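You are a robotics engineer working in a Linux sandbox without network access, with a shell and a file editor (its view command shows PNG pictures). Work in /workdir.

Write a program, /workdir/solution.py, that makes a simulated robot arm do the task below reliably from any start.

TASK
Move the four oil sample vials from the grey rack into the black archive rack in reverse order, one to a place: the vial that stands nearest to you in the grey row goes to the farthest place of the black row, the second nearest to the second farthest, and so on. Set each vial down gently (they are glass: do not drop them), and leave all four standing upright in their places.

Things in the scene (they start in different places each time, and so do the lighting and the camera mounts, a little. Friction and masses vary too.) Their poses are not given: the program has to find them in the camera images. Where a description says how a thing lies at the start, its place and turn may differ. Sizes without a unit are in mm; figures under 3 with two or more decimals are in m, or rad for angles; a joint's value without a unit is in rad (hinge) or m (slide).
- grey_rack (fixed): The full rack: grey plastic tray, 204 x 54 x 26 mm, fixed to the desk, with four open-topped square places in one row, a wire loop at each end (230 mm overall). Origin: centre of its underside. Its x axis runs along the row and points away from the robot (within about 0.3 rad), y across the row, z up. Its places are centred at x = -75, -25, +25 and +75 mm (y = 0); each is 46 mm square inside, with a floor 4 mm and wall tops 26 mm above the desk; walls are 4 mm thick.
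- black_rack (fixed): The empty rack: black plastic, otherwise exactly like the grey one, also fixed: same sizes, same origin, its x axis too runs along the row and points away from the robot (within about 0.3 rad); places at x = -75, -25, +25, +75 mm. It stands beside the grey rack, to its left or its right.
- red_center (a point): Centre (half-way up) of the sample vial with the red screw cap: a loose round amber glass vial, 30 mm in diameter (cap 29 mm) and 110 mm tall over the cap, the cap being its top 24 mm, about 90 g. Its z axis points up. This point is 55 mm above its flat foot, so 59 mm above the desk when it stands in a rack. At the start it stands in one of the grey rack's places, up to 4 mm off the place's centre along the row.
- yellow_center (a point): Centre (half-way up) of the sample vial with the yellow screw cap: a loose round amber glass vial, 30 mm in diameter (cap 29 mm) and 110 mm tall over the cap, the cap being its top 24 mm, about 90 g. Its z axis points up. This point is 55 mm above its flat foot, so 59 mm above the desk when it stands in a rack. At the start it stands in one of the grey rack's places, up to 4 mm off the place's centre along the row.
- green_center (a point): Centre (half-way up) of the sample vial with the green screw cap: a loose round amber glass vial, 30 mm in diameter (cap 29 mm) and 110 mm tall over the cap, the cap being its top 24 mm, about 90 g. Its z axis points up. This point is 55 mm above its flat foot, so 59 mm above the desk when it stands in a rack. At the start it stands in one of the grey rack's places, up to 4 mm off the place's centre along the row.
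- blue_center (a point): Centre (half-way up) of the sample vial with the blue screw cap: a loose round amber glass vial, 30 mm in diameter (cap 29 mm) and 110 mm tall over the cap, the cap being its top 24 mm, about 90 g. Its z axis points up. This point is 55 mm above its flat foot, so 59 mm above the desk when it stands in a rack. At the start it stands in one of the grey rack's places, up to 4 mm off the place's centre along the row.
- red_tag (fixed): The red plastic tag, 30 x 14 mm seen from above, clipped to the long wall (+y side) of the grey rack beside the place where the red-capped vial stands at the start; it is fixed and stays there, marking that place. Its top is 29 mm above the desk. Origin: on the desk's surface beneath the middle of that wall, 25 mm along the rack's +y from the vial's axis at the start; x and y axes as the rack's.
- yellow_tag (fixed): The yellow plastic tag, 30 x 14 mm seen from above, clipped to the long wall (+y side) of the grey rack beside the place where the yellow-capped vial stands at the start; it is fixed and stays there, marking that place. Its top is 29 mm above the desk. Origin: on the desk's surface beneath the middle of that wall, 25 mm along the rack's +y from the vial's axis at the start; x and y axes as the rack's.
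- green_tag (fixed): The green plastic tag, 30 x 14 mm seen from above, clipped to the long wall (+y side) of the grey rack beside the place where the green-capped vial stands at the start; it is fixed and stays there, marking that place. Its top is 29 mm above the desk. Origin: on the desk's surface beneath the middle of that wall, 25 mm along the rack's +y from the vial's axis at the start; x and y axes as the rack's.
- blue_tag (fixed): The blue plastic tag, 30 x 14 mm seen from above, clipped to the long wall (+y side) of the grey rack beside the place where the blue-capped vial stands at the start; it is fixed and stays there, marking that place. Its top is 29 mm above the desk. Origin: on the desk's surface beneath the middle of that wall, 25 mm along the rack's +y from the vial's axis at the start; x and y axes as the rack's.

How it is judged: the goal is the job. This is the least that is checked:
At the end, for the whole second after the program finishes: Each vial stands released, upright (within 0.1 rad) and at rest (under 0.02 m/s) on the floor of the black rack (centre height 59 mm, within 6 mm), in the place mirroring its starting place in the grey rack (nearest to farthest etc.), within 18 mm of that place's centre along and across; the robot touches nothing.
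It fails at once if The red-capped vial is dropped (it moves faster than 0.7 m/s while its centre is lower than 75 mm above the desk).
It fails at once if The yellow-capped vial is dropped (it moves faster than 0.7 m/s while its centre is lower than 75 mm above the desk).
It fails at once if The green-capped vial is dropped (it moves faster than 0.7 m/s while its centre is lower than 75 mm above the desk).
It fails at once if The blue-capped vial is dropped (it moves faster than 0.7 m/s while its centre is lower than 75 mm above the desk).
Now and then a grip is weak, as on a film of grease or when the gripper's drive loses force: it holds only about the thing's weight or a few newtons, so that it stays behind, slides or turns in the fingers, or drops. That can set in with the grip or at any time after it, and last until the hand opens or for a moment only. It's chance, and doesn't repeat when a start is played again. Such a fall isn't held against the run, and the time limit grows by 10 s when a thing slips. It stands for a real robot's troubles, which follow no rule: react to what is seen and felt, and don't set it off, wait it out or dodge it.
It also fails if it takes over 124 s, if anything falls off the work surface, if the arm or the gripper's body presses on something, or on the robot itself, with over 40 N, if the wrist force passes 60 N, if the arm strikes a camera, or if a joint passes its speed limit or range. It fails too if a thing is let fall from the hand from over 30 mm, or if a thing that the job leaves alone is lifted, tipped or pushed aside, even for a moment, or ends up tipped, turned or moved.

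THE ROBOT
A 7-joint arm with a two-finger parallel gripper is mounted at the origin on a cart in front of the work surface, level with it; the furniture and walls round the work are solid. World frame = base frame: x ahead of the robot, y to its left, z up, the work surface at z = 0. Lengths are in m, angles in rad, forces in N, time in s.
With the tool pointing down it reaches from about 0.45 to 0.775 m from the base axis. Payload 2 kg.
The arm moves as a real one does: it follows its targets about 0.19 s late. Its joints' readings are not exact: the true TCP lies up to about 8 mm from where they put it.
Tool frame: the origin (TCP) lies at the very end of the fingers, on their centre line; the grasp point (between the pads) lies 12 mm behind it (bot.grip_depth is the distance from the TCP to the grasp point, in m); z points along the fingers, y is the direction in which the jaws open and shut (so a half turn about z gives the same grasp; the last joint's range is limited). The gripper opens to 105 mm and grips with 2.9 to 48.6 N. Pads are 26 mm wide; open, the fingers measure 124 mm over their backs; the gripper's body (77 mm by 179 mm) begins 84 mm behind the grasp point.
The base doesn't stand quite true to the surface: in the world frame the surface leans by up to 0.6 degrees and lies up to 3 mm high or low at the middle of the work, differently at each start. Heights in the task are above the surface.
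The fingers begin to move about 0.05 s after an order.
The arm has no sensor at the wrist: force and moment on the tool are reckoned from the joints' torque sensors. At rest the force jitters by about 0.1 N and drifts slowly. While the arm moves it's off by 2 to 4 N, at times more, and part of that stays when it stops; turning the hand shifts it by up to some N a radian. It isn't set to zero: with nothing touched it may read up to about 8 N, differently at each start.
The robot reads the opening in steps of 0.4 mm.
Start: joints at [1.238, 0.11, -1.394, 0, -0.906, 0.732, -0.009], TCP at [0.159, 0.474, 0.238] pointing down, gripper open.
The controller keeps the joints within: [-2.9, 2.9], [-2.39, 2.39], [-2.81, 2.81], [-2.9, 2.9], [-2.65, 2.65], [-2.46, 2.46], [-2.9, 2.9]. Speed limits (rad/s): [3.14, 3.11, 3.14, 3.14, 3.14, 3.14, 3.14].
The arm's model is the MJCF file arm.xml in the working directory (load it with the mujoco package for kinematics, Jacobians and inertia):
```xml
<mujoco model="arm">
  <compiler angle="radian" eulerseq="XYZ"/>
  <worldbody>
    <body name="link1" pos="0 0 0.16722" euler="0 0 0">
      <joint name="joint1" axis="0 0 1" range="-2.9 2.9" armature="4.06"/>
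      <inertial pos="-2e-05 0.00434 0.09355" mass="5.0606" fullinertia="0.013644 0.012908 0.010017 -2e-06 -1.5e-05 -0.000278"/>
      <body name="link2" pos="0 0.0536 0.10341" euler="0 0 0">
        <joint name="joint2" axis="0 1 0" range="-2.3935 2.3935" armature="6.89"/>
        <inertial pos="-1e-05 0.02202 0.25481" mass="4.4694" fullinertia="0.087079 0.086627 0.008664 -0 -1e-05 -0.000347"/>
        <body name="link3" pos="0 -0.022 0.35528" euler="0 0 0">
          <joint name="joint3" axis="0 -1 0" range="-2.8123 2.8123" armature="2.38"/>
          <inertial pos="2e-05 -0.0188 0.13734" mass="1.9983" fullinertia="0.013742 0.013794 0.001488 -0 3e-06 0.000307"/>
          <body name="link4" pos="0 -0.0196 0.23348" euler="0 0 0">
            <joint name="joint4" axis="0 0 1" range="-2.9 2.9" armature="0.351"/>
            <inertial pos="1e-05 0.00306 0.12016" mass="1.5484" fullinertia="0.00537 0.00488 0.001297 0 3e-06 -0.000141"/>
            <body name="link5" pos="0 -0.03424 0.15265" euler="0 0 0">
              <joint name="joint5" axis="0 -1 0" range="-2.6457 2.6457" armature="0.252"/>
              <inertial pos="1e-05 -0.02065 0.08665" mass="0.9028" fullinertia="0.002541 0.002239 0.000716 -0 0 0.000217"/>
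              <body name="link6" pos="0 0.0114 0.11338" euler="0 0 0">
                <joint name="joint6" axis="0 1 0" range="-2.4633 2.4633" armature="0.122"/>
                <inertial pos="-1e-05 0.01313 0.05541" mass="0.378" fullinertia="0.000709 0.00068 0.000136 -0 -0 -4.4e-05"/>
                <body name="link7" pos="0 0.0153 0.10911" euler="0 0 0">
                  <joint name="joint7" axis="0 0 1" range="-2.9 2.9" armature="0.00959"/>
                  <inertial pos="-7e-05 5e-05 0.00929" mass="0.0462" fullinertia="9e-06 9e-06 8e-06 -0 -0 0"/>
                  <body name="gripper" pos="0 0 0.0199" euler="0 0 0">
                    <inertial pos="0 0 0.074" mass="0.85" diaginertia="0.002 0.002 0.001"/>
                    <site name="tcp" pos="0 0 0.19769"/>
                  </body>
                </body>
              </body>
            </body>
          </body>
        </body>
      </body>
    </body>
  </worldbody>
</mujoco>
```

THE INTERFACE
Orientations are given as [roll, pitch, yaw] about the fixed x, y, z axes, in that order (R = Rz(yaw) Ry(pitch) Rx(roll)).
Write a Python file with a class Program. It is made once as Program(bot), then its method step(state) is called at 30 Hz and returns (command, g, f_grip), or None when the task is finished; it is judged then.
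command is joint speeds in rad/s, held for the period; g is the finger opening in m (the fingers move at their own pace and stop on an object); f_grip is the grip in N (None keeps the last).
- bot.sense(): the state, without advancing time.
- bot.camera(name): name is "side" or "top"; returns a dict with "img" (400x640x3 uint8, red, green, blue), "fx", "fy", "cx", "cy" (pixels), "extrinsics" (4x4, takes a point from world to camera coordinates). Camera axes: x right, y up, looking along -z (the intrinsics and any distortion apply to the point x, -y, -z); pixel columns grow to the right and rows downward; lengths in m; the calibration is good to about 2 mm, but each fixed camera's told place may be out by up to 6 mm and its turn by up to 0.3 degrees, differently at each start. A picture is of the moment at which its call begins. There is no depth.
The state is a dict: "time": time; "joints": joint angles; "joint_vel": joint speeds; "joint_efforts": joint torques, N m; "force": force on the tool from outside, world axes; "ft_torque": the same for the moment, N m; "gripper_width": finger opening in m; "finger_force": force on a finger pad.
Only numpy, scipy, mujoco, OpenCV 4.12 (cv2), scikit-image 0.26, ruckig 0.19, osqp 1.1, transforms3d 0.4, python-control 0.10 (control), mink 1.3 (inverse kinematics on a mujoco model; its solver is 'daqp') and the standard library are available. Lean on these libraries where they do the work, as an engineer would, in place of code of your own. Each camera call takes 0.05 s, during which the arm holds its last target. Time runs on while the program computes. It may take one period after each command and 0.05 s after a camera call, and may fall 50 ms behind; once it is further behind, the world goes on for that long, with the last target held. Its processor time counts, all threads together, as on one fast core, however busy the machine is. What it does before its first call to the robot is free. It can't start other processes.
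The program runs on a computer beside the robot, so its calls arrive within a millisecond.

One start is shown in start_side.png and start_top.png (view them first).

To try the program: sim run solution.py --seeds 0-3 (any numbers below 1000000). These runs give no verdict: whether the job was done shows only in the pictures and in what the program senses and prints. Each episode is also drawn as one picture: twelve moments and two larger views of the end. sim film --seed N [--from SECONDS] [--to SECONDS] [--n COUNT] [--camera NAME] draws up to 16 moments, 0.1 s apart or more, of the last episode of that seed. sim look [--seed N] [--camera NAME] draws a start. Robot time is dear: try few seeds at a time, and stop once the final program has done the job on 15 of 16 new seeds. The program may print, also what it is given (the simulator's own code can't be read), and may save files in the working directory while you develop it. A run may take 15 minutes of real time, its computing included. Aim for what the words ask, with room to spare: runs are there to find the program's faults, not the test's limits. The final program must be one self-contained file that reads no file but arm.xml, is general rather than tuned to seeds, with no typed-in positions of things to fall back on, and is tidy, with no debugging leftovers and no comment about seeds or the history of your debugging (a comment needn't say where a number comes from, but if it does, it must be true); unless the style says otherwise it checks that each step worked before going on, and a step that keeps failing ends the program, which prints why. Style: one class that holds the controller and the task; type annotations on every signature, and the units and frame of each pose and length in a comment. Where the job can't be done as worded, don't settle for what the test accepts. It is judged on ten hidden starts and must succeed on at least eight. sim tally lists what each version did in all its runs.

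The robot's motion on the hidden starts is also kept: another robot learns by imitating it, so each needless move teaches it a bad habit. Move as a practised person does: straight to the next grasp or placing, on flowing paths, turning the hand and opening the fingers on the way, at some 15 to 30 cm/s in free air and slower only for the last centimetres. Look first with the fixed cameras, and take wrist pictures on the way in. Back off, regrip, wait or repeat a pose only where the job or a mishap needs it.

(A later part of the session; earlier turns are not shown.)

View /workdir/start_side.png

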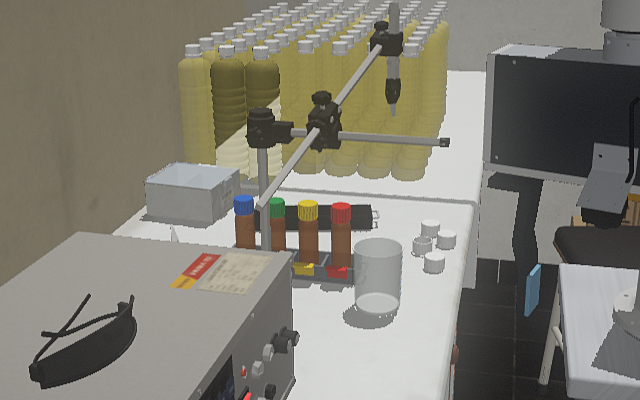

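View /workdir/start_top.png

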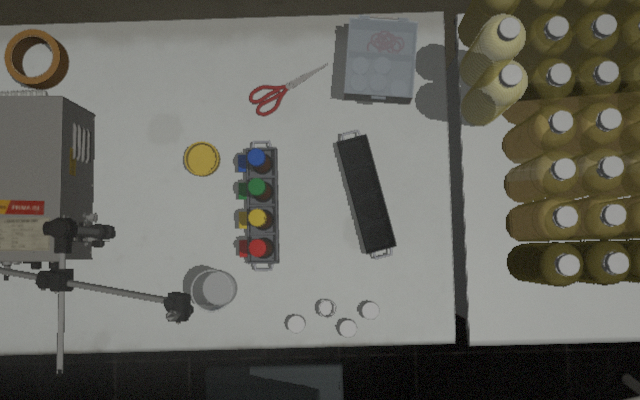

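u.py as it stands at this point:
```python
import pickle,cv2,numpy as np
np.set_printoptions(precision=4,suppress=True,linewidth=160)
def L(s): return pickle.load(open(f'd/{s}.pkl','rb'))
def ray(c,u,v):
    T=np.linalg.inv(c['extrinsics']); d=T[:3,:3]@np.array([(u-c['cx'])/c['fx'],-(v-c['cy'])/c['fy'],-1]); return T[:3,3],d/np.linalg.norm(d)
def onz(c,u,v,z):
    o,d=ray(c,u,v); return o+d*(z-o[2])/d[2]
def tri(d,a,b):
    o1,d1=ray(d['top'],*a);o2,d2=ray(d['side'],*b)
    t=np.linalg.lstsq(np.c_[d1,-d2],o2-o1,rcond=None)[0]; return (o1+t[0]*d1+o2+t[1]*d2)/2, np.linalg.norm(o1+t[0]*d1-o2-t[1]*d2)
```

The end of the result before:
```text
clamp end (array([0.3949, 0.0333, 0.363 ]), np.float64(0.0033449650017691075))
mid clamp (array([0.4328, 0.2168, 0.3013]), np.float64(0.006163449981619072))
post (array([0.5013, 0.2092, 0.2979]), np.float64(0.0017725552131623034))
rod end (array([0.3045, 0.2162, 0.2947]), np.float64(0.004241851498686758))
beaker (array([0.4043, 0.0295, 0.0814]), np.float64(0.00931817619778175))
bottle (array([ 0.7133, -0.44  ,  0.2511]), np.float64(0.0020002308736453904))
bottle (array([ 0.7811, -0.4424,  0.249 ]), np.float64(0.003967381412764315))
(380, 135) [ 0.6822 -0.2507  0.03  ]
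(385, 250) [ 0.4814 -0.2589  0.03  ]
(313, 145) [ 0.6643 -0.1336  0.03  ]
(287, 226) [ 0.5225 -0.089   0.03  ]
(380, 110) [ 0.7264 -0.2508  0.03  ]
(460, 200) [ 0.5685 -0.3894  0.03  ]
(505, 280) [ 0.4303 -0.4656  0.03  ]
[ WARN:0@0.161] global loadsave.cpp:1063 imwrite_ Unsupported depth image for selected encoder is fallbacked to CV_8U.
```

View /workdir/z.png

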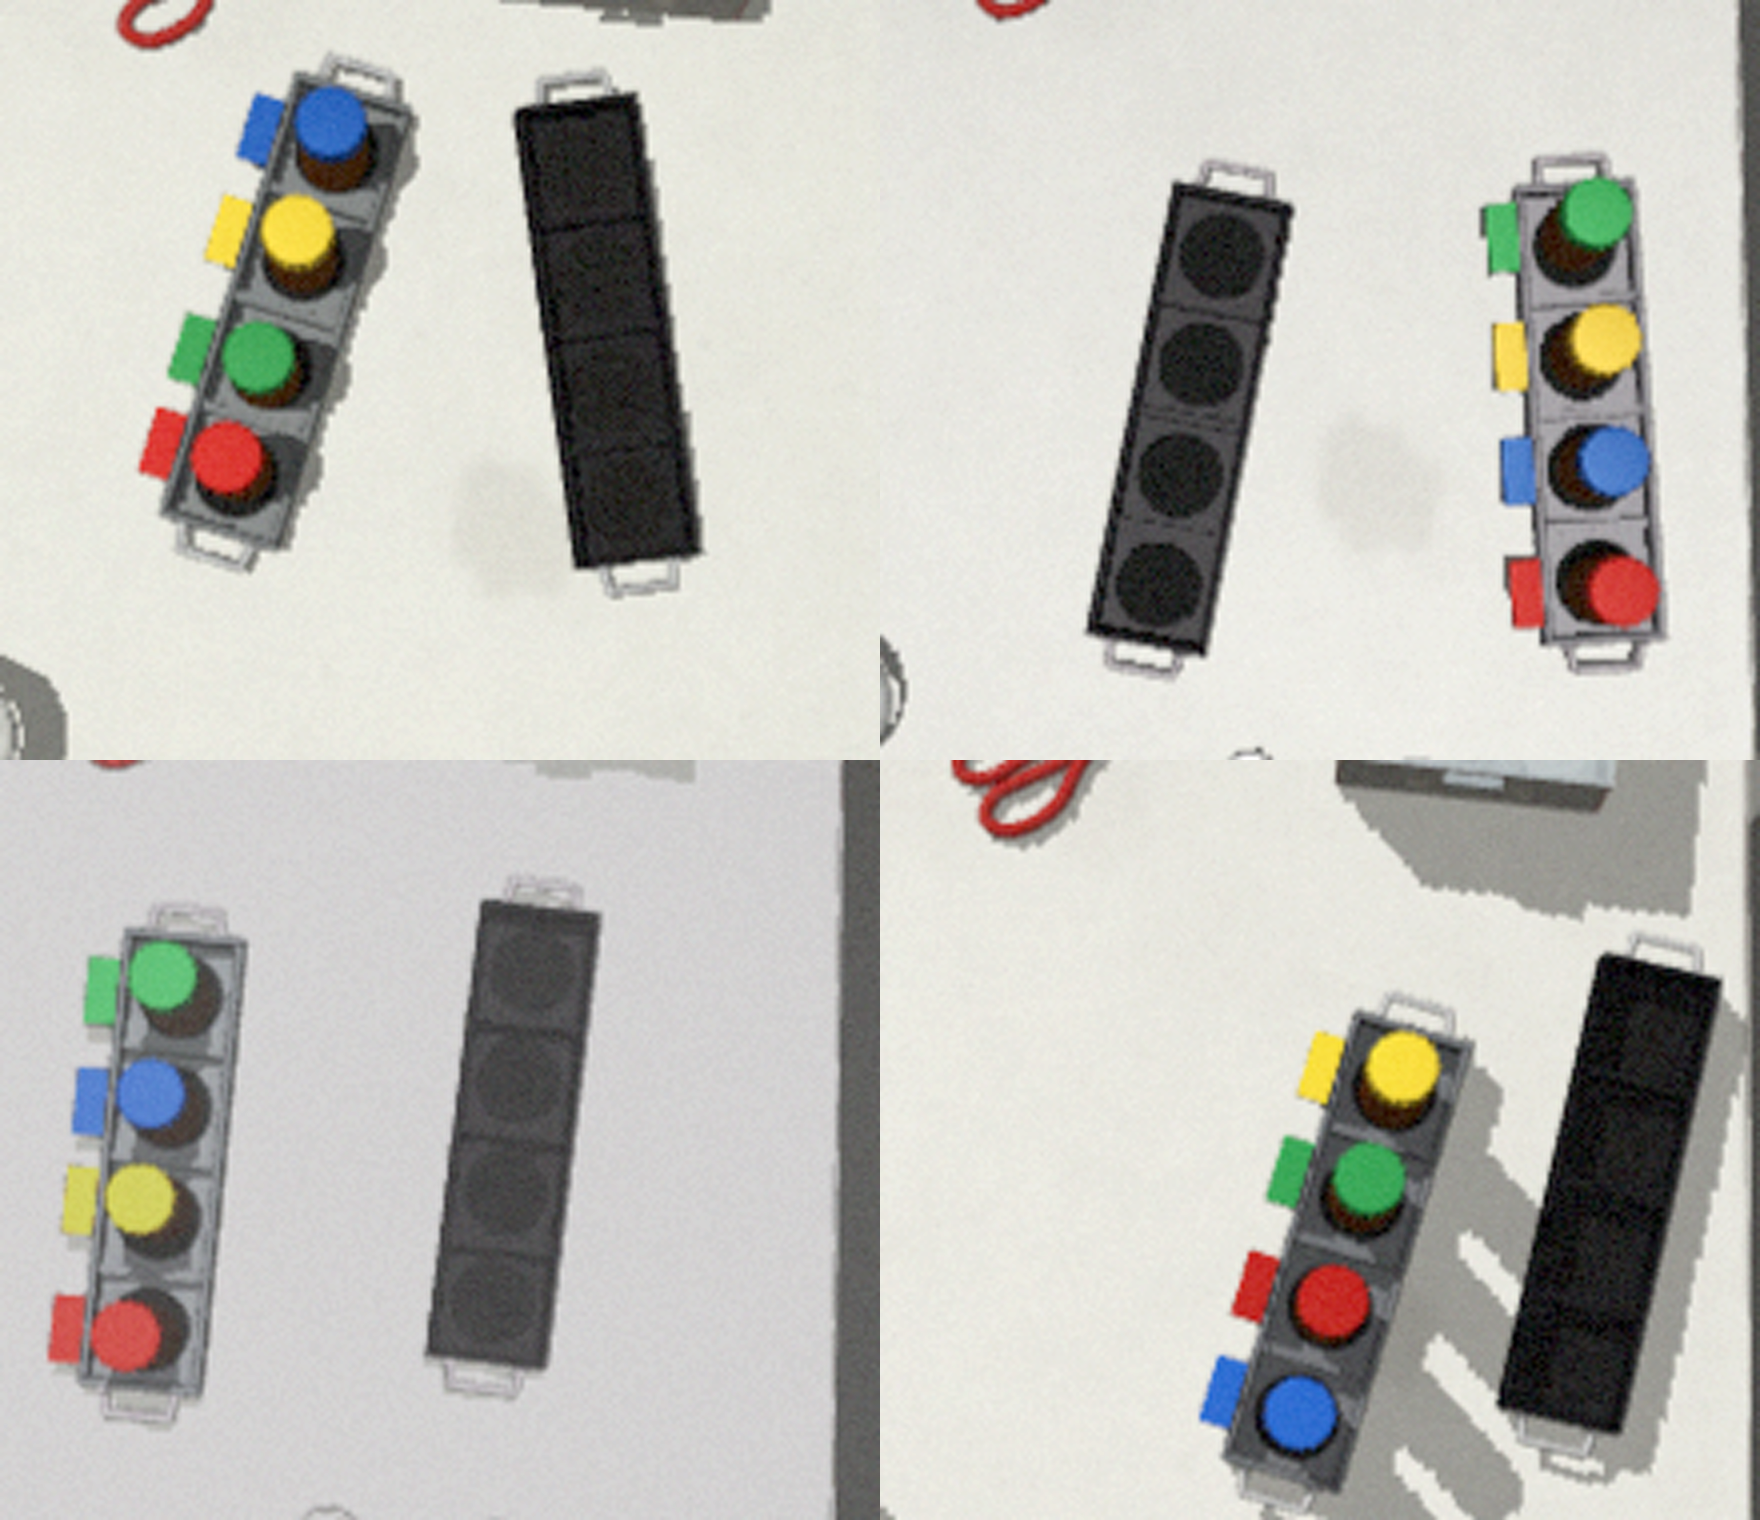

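```bash
cd /workdir; ls pics; sim look --seed 0 --camera x; python -c "
from u import *
for s in range(16):
  d=L(s); c=d['side']; o,r=ray(c,390,0); print(s,o,o+r*(0.033-o[1])/r[1], np.linalg.inv(d['top']['extrinsics'])[:3,3])
I=[cv2.resize(L(s)['side']['img'][0:130,330:460,::-1],None,fx=3,fy=3,interpolation=cv2.INTER_CUBIC) for s in range(16)]
cv2.imwrite('z.png',np.vstack([np.hstack(I[i*4:i*4+4]) for i in range(4)]))
"
```

View /workdir/z.png

```text
look_1.png
look_2.png
look_3.png
look_4.png
look_5.png
look_6.png
0 [0.2242 1.0262 0.528 ] [0.3852 0.033  0.4074] [ 0.466  -0.1626  1.3802]
1 [0.2462 1.0344 0.5435] [0.3891 0.033  0.4066] [ 0.4769 -0.1648  1.3735]
2 [0.2459 1.0253 0.544 ] [0.4099 0.033  0.4078] [ 0.4493 -0.1828  1.401 ]
3 [0.2185 1.0251 0.5314] [0.4049 0.033  0.4001] [ 0.4532 -0.1776  1.3935]
4 [0.234  1.0363 0.545 ] [0.414  0.033  0.4268] [ 0.4757 -0.165   1.373 ]
5 [0.2528 1.0193 0.5371] [0.3963 0.033  0.3942] [ 0.4424 -0.1792  1.3987]
6 [0.2309 1.0231 0.5495] [0.3996 0.033  0.4046] [ 0.4599 -0.1884  1.4035]
7 [0.2235 1.0059 0.5223] [0.3986 0.033  0.4086] [ 0.4604 -0.1678  1.3708]
8 [0.2545 1.0377 0.5353] [0.4116 0.033  0.4023] [ 0.4458 -0.1596  1.3915]
9 [0.2464 1.0113 0.5225] [0.4256 0.033  0.3908] [ 0.4491 -0.167   1.3968]
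10 [0.2423 1.0474 0.5266] [0.4055 0.033  0.4095] [ 0.4643 -0.1762  1.4055]
11 [0.2274 1.0281 0.5157] [0.4094 0.033  0.4079] [ 0.4377 -0.1642  1.3677]
12 [0.2435 1.0201 0.5319] [0.4149 0.033  0.4153] [ 0.4375 -0.1682  1.4031]
13 [0.2543 1.0099 0.5281] [0.4145 0.033  0.4105] [ 0.4739 -0.185   1.3801]
14 [0.2546 1.0452 0.5168] [0.4187 0.033  0.4095] [ 0.4355 -0.1663  1.3704]
15 [0.2557 1.0082 0.5423] [0.4041 0.033  0.4116] [ 0.4432 -0.1933  1.3674]
refused: cameras: side, top
```

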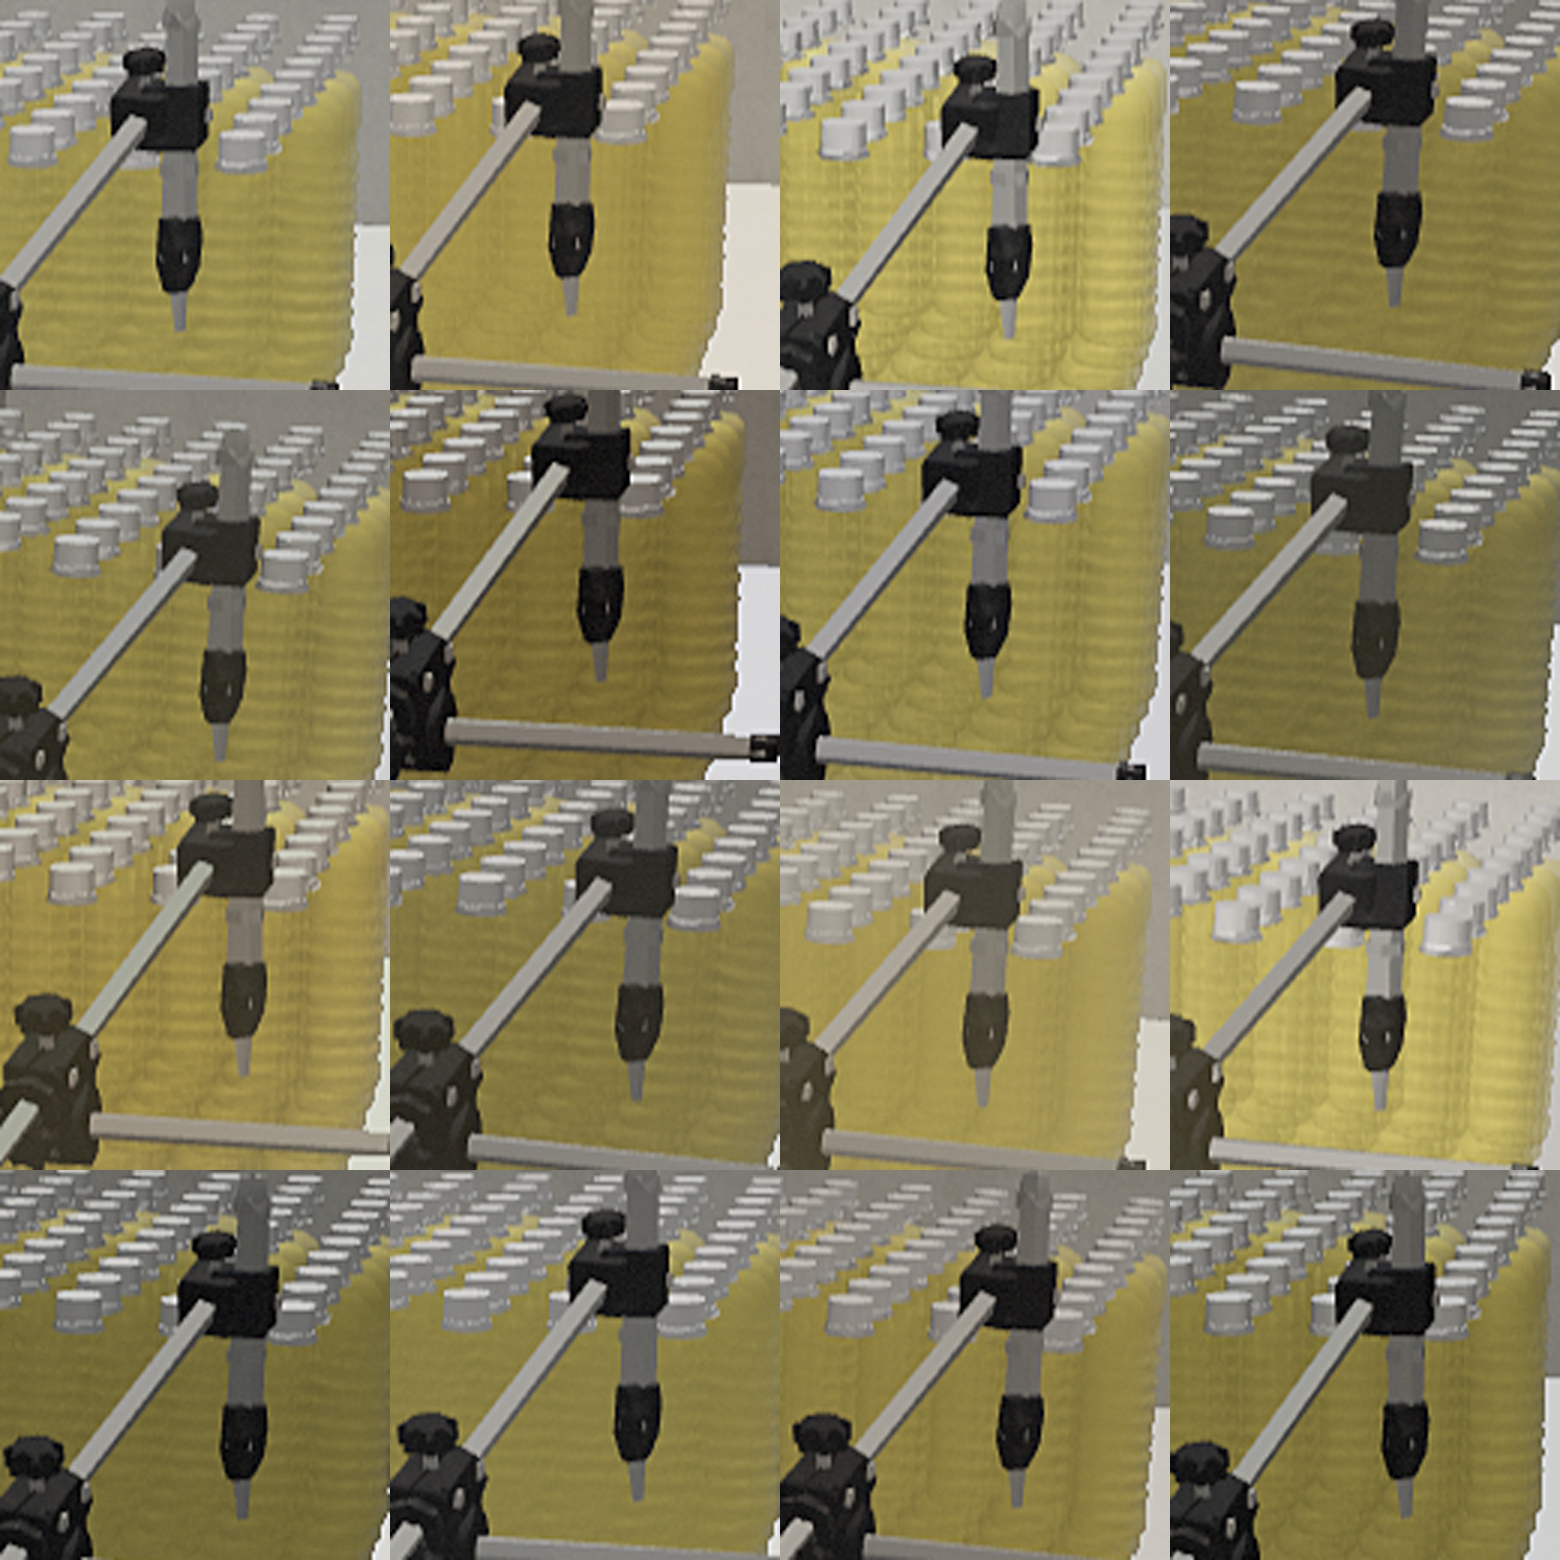

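```bash
cd /workdir; cat > ex1.py <<'E'
import numpy as np, pickle, mujoco
from scipy.spatial.transform import Rotation as Ro
from scipy.interpolate import CubicSpline
class Program:
    def __init__(s,bot):
        s.m=mujoco.MjModel.from_xml_path('arm.xml'); s.d=mujoco.MjData(s.m); s.bot=bot
        s.q=bot.sense()['joints'].copy(); s.q0=s.q.copy(); s.log=[]; s.pics=[]; s.g=.105; s.gen=s.run()
    def fk(s,q):
        s.d.qpos[:]=q; mujoco.mj_kinematics(s.m,s.d); mujoco.mj_comPos(s.m,s.d); return s.d.site_xpos[0].copy(),s.d.site_xmat[0].reshape(3,3).copy()
    def ik(s,p,yaw):
        q=s.q.copy(); R=Ro.from_euler('xyz',[np.pi,0,yaw]).as_matrix()
        for i in range(3):
            P,Q=s.fk(q); J=np.zeros((6,7)); mujoco.mj_jacSite(s.m,s.d,J[:3],J[3:],0)
            e=np.r_[p-P,Ro.from_matrix(R@Q.T).as_rotvec()]
            q+=np.linalg.pinv(J)@e
        return q
    def mv(s,pts,T):
        p,R=s.fk(s.q); y=np.arctan2(R[1,0],R[0,0]); pts=np.array(pts,float); y+=2*np.pi*np.round((pts[0,3]-y)/2/np.pi)
        P=np.vstack([np.r_[p,y],pts]); u=np.r_[0,np.cumsum(np.linalg.norm(np.diff(P[:,:3],axis=0),axis=1)+1e-4)]; c=CubicSpline(u/u[-1],P,bc_type='natural')
        n=int(T*30)
        for i in range(1,n+1):
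            t=i/n; x=c(t**3*(10-15*t+6*t*t)); q=s.ik(x[:3],x[3]); v=(q-s.q)*30; s.q=q; yield v
    def snap(s):
        for i in range(18): yield np.zeros(7)
        s.pics.append(dict(state=s.bot.sense(),top=s.bot.camera('top'),side=s.bot.camera('side')))
    def run(s):
        yield from s.snap()
        p,R=s.fk(s.q); print(p,R,Ro.from_matrix(R).as_euler('xyz'))
        y0=np.arctan2(R[1,0],R[0,0]); Y=np.pi*np.round(y0/np.pi); print(y0,Y)
        s.g=.07
        yield from s.mv([[.26,.36,.40,y0*.75+.25*Y],[.43,.08,.48,y0*.3+.7*Y],[.55,-.13,.40,Y],[.56,-.15,.3,Y]],5)
        yield from s.snap()
        for p in ([.52,-.09,.16],[.66,-.13,.16],[.66,-.27,.16],[.5,-.27,.16]):
            yield from s.mv([p+[Y]],1.5); yield from s.snap(); print(s.q)
        pickle.dump((s.log,s.pics),open('ex1.pkl','wb'))
    def step(s,st):
        s.log.append((dict(st),s.q.copy()))
        v=next(s.gen,None)
        return None if v is None else (v,s.g,15)
E
sim run ex1.py --seeds 0; python -c "
from u import *
log,p=pickle.load(open('ex1.pkl','rb'))
cv2.imwrite('z.png',np.vstack([np.hstack([x['top']['img'],x['side']['img']]) for x in p[1:]])[:,:,::-1])
"; ls pics
```

View /workdir/z.png

```text
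seed 0: ran (16.5 s)
  peaks (forces smoothed over 0.04 s; joint_speed as a share of its limit): {'wrist_N': 0.71, 'joint_speed': 0.27}
  printed:
    [0.15895965 0.4737798  0.2378735 ] [[-3.18175526e-01 -9.48031674e-01 -5.28974038e-04]
     [-9.48030792e-01  3.18175954e-01 -1.29612259e-03]
     [ 1.39707209e-03  8.90891885e-05 -9.99999020e-01]] [ 3.14150356e+00 -1.39707254e-03 -1.89460103e+00]
    -1.8946010327940315 -3.141592653589793
    [-1.79830502e-01  2.15560680e-01 -1.45905316e+00  1.22729805e-16
     -8.27435596e-01  6.39543220e-01 -1.79830502e-01]
    [-2.01110349e-01  6.03035041e-01 -9.71806172e-01  1.12132296e-16
     -7.18564377e-01  8.48187064e-01 -2.01110349e-01]
    [-3.94573213e-01  7.26345324e-01 -7.98952503e-01  1.28124359e-16
     -6.78828674e-01  9.37466153e-01 -3.94573213e-01]
    [-5.02982100e-01  3.20207448e-01 -1.33700634e+00  9.39271705e-17
     -7.99667223e-01  6.84711647e-01 -5.02982100e-01]
seed 0 drawn, picture: /workdir/pics/film_19_0.png
1 run
film_19_0.png
look_1.png
look_2.png
look_3.png
look_4.png
look_5.png
look_6.png
```

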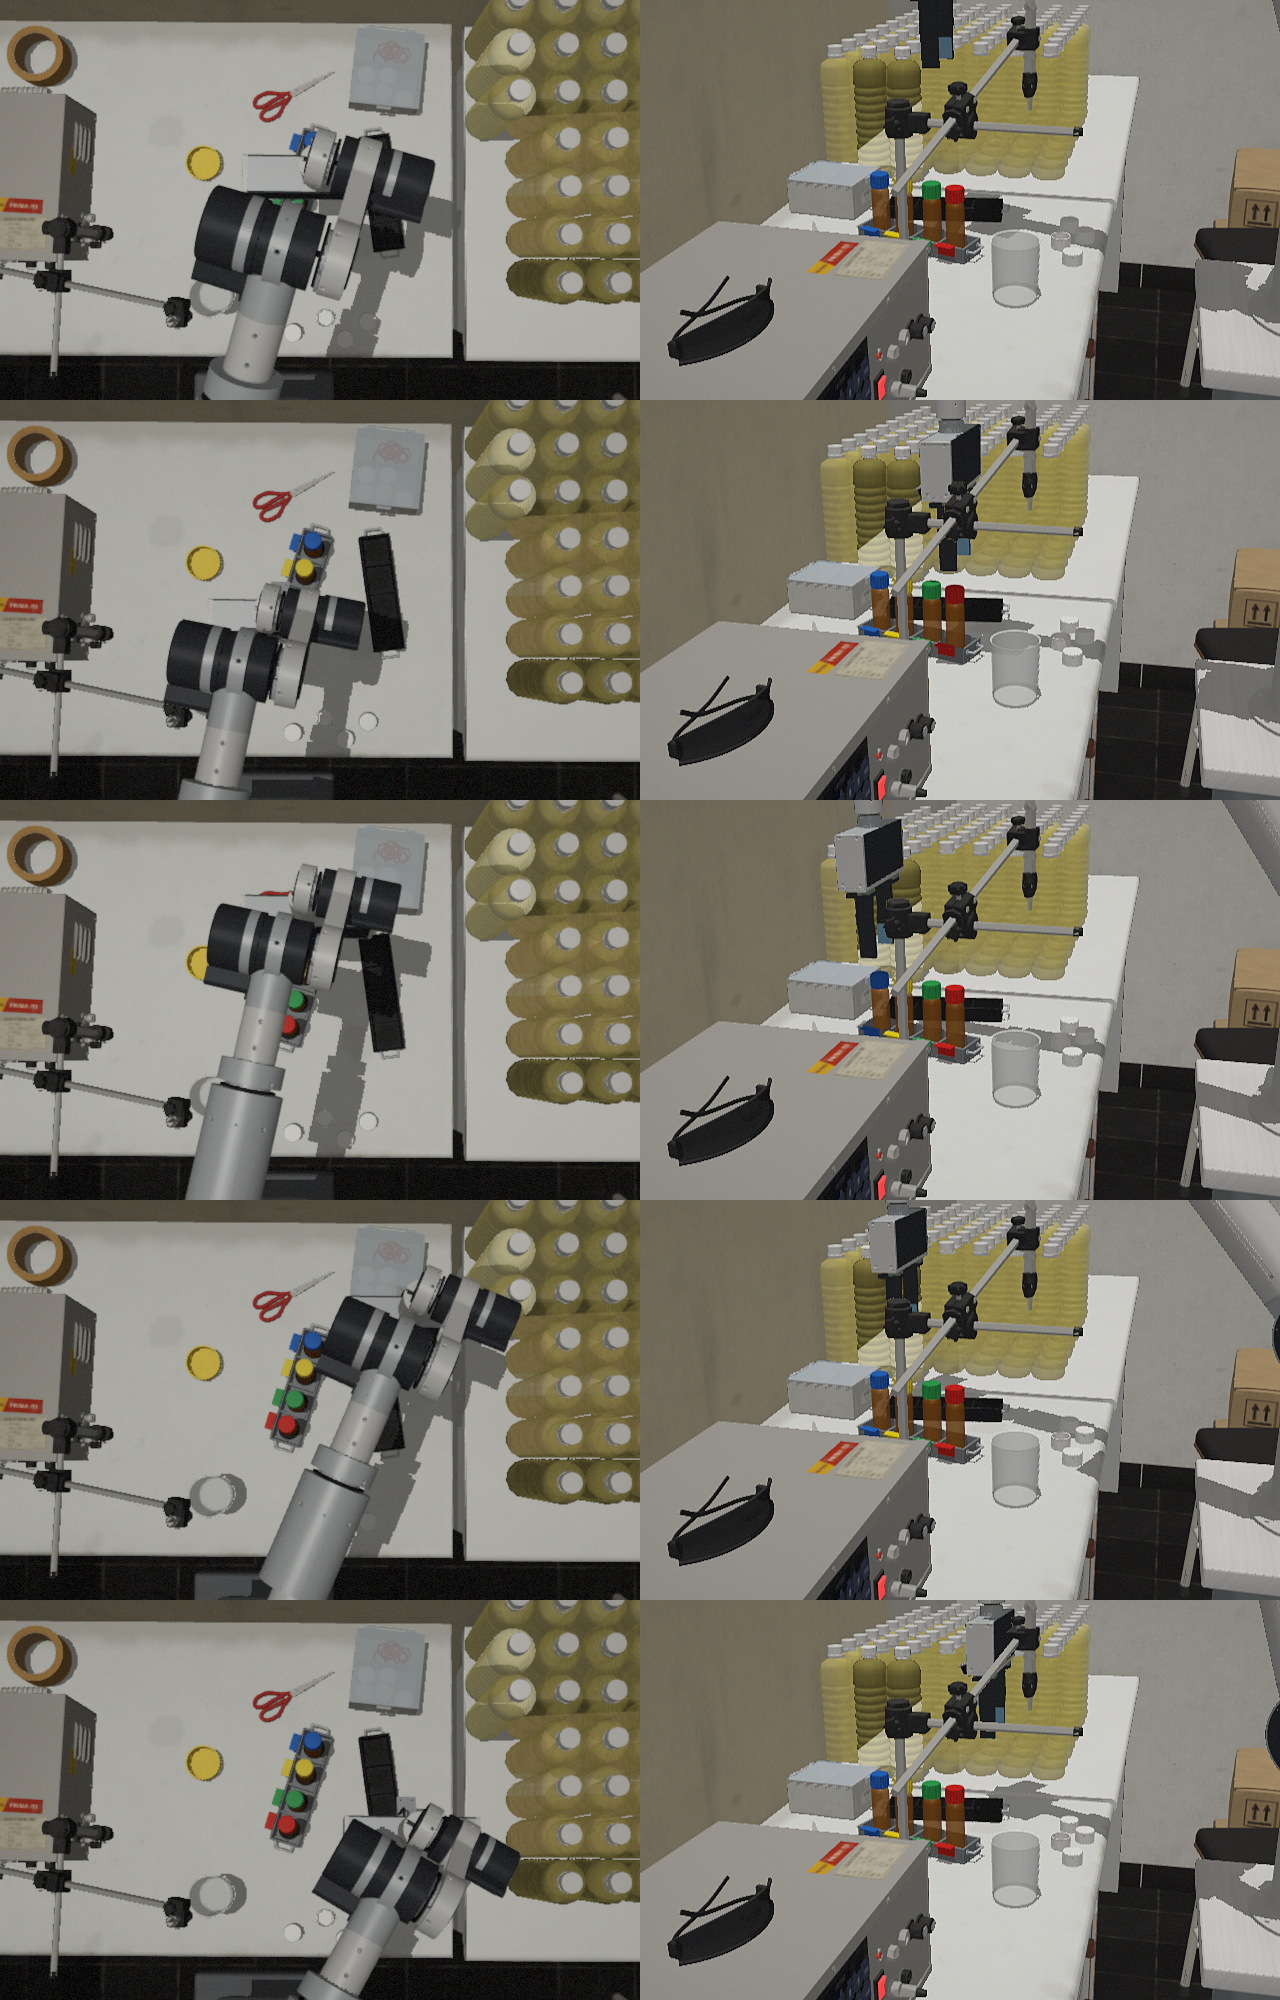

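```bash
cd /workdir; cat >> u.py <<'E'
import mujoco
M=mujoco.MjModel.from_xml_path('arm.xml'); D=mujoco.MjData(M)
def fk(q):
    D.qpos[:]=q; mujoco.mj_kinematics(M,D); return D.site_xpos[0].copy(),D.site_xmat[0].reshape(3,3).copy()
def proj(c,P):
    E=c['extrinsics']; X=np.asarray(P)@E[:3,:3].T+E[:3,3]
    return np.stack([c['cx']+c['fx']*X[...,0]/-X[...,2], c['cy']-c['fy']*X[...,1]/-X[...,2]],-1)
def samp(c,P):
    uv=proj(c,P).astype(np.float32); return cv2.remap(c['img'],uv[...,0],uv[...,1],cv2.INTER_CUBIC)
E
python -c "
from u import *
log,p=pickle.load(open('ex1.pkl','rb'))
rows=[]
for b in ('link6','link5'):
  r=[]
  for x in p[1:5]:
    fk(x['state']['joints']); o=D.body(b).xpos; ay=D.body(b).xmat.reshape(3,3)[:,1]; ax=np.cross(ay,[0,0,1])
    Y,X=np.meshgrid(np.arange(120,-120,-.5)/1e3,np.arange(80,-80,-.5)/1e3)
    im=samp(x['top'],o+X[...,None]*ax+Y[...,None]*ay); im=np.clip(im*1.5,0,255).astype('u1')
    for k in range(0,480,40): cv2.line(im,(k,155),(k,165),(255,0,0))
    cv2.line(im,(240,0),(240,320),(255,0,0)); r.append(im)
  rows.append(np.hstack(r))
r=[]
for x in p[1:5]:
    t,R=fk(x['state']['joints']); c=x['side']; u,v=proj(c,t).astype(int); 
    im=cv2.resize(c['img'],None,fx=6,fy=6,interpolation=cv2.INTER_CUBIC)
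    for s in(-1,1):
      for a in(-.013,.013):
        for z in (0,-.024): cv2.circle(im,tuple((proj(c,t+R@[a,s*.035,z])*6+2.5).astype(int)),2,(255,0,0),-1)
    rows_=im[max(0,v*6-400):max(0,v*6-400)+520,u*6-240:u*6+240]; r.append(rows_)
rows.append(np.hstack(r))
cv2.imwrite('z.png',np.vstack(rows)[:,:,::-1])
for st,q in log[::6]: print(round(st['time'],2), (fk(st['joints'])[0]-fk(q)[0])*1e3, st['force'].round(1), st['gripper_width'])
"; python -c "import matplotlib"; MUJOCO_GL=osmesa python -c "
import mujoco
m=mujoco.MjModel.from_xml_path('/workdir/arm.xml'); r=mujoco.Renderer(m); print('ok')" 2>&1 | tail -1
```

View /workdir/z.png

View /workdir/pics/film_19_0.png

```text
0.0 [0. 0. 0.] [ 1.6  1.4 -2.2] 0.10508
0.2 [-0.0045 -0.0075 -0.0035] [ 1.5  1.4 -2.3] 0.10508
0.4 [-0.0084 -0.0059 -0.0091] [ 1.6  1.4 -2.2] 0.10508
0.6 [-0.0025 -0.01   -0.0073] [ 1.6  1.3 -2.2] 0.10508
0.9 [-0.2527  0.2516 -0.4525] [ 1.6  1.4 -2.2] 0.08626500000000001
1.1 [-1.8762  1.886  -3.2967] [ 1.6  1.3 -2.5] 0.07029
1.3 [-4.5569  4.5835 -7.7163] [ 1.2  1.5 -2.2] 0.069935
1.5 [ -6.6049   6.6286 -11.5329] [ 1.2  2.8 -3.6] 0.069935
1.7 [ -9.3603   9.9199 -16.4154] [ 0.6  2.4 -3.9] 0.069935
1.9 [-12.6029  13.7007 -21.7767] [ 1.9  1.9 -4.1] 0.069935
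2.1 [-15.9091  18.0702 -26.3887] [ 0.7  2.1 -4.8] 0.069935
2.3 [-19.0546  23.2396 -29.1606] [ 0.8  3.2 -3.5] 0.069935
2.5 [-22.0406  29.6763 -28.9347] [ 2.8  1.4 -4.9] 0.069935
2.7 [-24.7424  37.281  -25.2344] [ 2.4  1.2 -4.3] 0.069935
2.9 [-27.1806  44.9376 -19.4975] [ 4.3  1.4 -3. ] 0.069935
3.1 [-29.3787  51.8266 -12.8808] [ 4.5  0.9 -3. ] 0.069935
3.3 [-32.4209  56.7179  -4.0636] [ 3.9  0.6 -3.7] 0.069935
3.5 [-36.742   59.5928   1.8194] [ 4.6  0.6 -2.5] 0.069935
3.7 [-36.9761  60.4444   7.2567] [ 5.9 -1.  -3.1] 0.069935
3.9 [-33.6353  54.69    14.4713] [ 6.3 -2.2 -2.6] 0.069935
4.1 [-27.2583  43.299   22.4862] [ 6.6 -3.4 -2.6] 0.069935
4.3 [-21.5313  29.8488  29.4138] [ 7.5 -3.9 -4.4] 0.069935
4.5 [-9.9953 16.5465 34.6382] [ 7.3 -5.2 -1.1] 0.069935
4.7 [-4.7339  8.3102 29.8458] [ 6.8 -4.  -1.5] 0.069935
4.9 [-2.2165  4.0324 24.1716] [ 6.7 -4.4 -2.7] 0.069935
5.1 [-0.8194  2.0215 15.3262] [ 6.5 -4.9 -1.9] 0.069935
5.3 [-0.3175  1.0504  8.5448] [ 7.2 -4.7 -2.2] 0.069935
5.5 [-0.0184  0.4412  4.602 ] [ 7.1 -5.  -2.3] 0.069935
5.7 [0.1407 0.1111 1.6793] [ 6.9 -5.2 -2.5] 0.069935
5.9 [ 0.2291 -0.0003  0.9155] [ 7.1 -4.9 -2.3] 0.069935
6.1 [ 0.2204 -0.0118  0.7617] [ 7.2 -4.7 -2.4] 0.069935
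6.3 [ 0.1975 -0.0143  0.7171] [ 7.3 -4.8 -2.4] 0.069935
6.6 [ 0.8925 -1.1571  3.0375] [ 7.5 -4.9 -2.2] 0.069935
6.8 [ 3.6325 -6.9399 12.8431] [ 6.4 -4.1 -2.3] 0.069935
7.0 [  6.5439 -13.2858  24.0921] [ 6.4 -4.9 -2.6] 0.069935
7.2 [  8.6645 -15.9274  31.0322] [ 8.1 -3.4 -2.1] 0.069935
7.4 [  8.2503 -15.2329  29.7874] [ 7.7 -5.7 -2.1] 0.069935
7.6 [  5.3747 -11.2928  20.8894] [ 8.7 -4.2 -2.8] 0.069935
7.8 [ 1.9242 -5.5733  8.9905] [ 7.9 -3.9 -2.9] 0.069935
8.0 [ 0.6232 -1.3317  2.2283] [ 7.7 -4.9 -2. ] 0.069935
8.2 [ 0.5788 -0.3703  1.0274] [ 8.2 -4.8 -1.8] 0.069935
8.4 [ 0.4671 -0.1457  0.7446] [ 7.7 -4.9 -1.6] 0.069935
8.7 [0.0198 0.0564 0.6448] [ 7.9 -4.9 -1.6] 0.069935
8.9 [-7.1902  2.1721  0.7262] [ 7.4 -4.8 -1.8] 0.069935
9.1 [-17.7991   6.3094   1.427 ] [ 5.3 -5.1 -3.1] 0.069935
9.3 [-26.6249  11.233    0.9031] [ 6.4 -4.3 -2.1] 0.069935
9.5 [-29.3955  12.7444   0.8441] [ 7.2 -4.3 -4. ] 0.069935
9.7 [-23.9365  11.3757   0.511 ] [ 6.5 -5.9 -3.2] 0.069935
9.9 [-12.7501   8.3095   0.051 ] [ 6.4 -5.1 -1.3] 0.069935
10.1 [-2.7314  4.521   0.0339] [ 6.3 -3.9 -1.6] 0.069935
10.3 [-0.0778  1.2067  0.8704] [ 7.2 -4.5 -2.5] 0.069935
10.5 [0.2448 0.1999 1.0431] [ 7.  -3.9 -2.4] 0.069935
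10.7 [0.2991 0.0008 0.8584] [ 7.1 -4.  -2.3] 0.069935
11.0 [0.3223 2.4656 0.7673] [ 7.2 -3.8 -2.4] 0.069935
11.2 [ 0.3786 12.2708  0.8235] [ 6.6 -3.7 -3.4] 0.069935
11.4 [ 0.4403 23.4346  0.8331] [ 6.5 -3.4 -3. ] 0.069935
11.6 [ 0.492  29.6707  0.7744] [ 6.7 -3.3 -2. ] 0.069935
11.8 [ 0.5023 28.1109  0.6855] [ 8.4 -3.4 -3.3] 0.069935
12.0 [ 0.4349 19.4293  0.5953] [ 7.6 -4.6 -3.6] 0.069935
12.2 [0.3618 7.9997 0.5971] [ 7.2 -3.7 -3.3] 0.069935
12.4 [0.353  1.4936 0.7768] [ 5.9 -3.  -2.4] 0.069935
12.6 [0.4213 0.4914 0.9458] [ 6.8 -2.8 -2.5] 0.069935
12.8 [0.3735 0.1559 0.8743] [ 7.  -2.6 -2.6] 0.069935
13.1 [ 0.738  -0.0566  0.7906] [ 7.2 -2.9 -2.5] 0.069935
13.3 [ 9.014  -0.5071  0.4967] [ 7.1 -3.7 -2.3] 0.069935
13.5 [22.3409 -0.6563 -0.9201] [ 6.8 -3.5 -2.2] 0.069935
13.7 [33.6595 -1.3306  0.3669] [ 8.3 -5.4 -3. ] 0.069935
13.9 [37.0745 -1.5721  0.9756] [ 6.7 -3.  -2.2] 0.069935
14.1 [30.8447 -1.6761  1.4474] [ 7.4 -4.6 -2.3] 0.069935
14.3 [17.9152 -1.5888  1.5475] [ 6.9 -4.8 -2.7] 0.069935
14.5 [ 5.3332 -1.1123  1.0814] [ 7.7 -5.2 -2.2] 0.069935
14.7 [ 1.2313 -0.6963  0.5618] [ 7.8 -5.4 -3.4] 0.069935
14.9 [ 0.4607 -0.5164  0.4625] [ 7.9 -5.5 -3.2] 0.069935
15.1 [ 0.2395 -0.525   0.5973] [ 7.9 -5.4 -3.2] 0.069935
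AttributeError: 'NoneType' object has no attribute 'glGetError'
```

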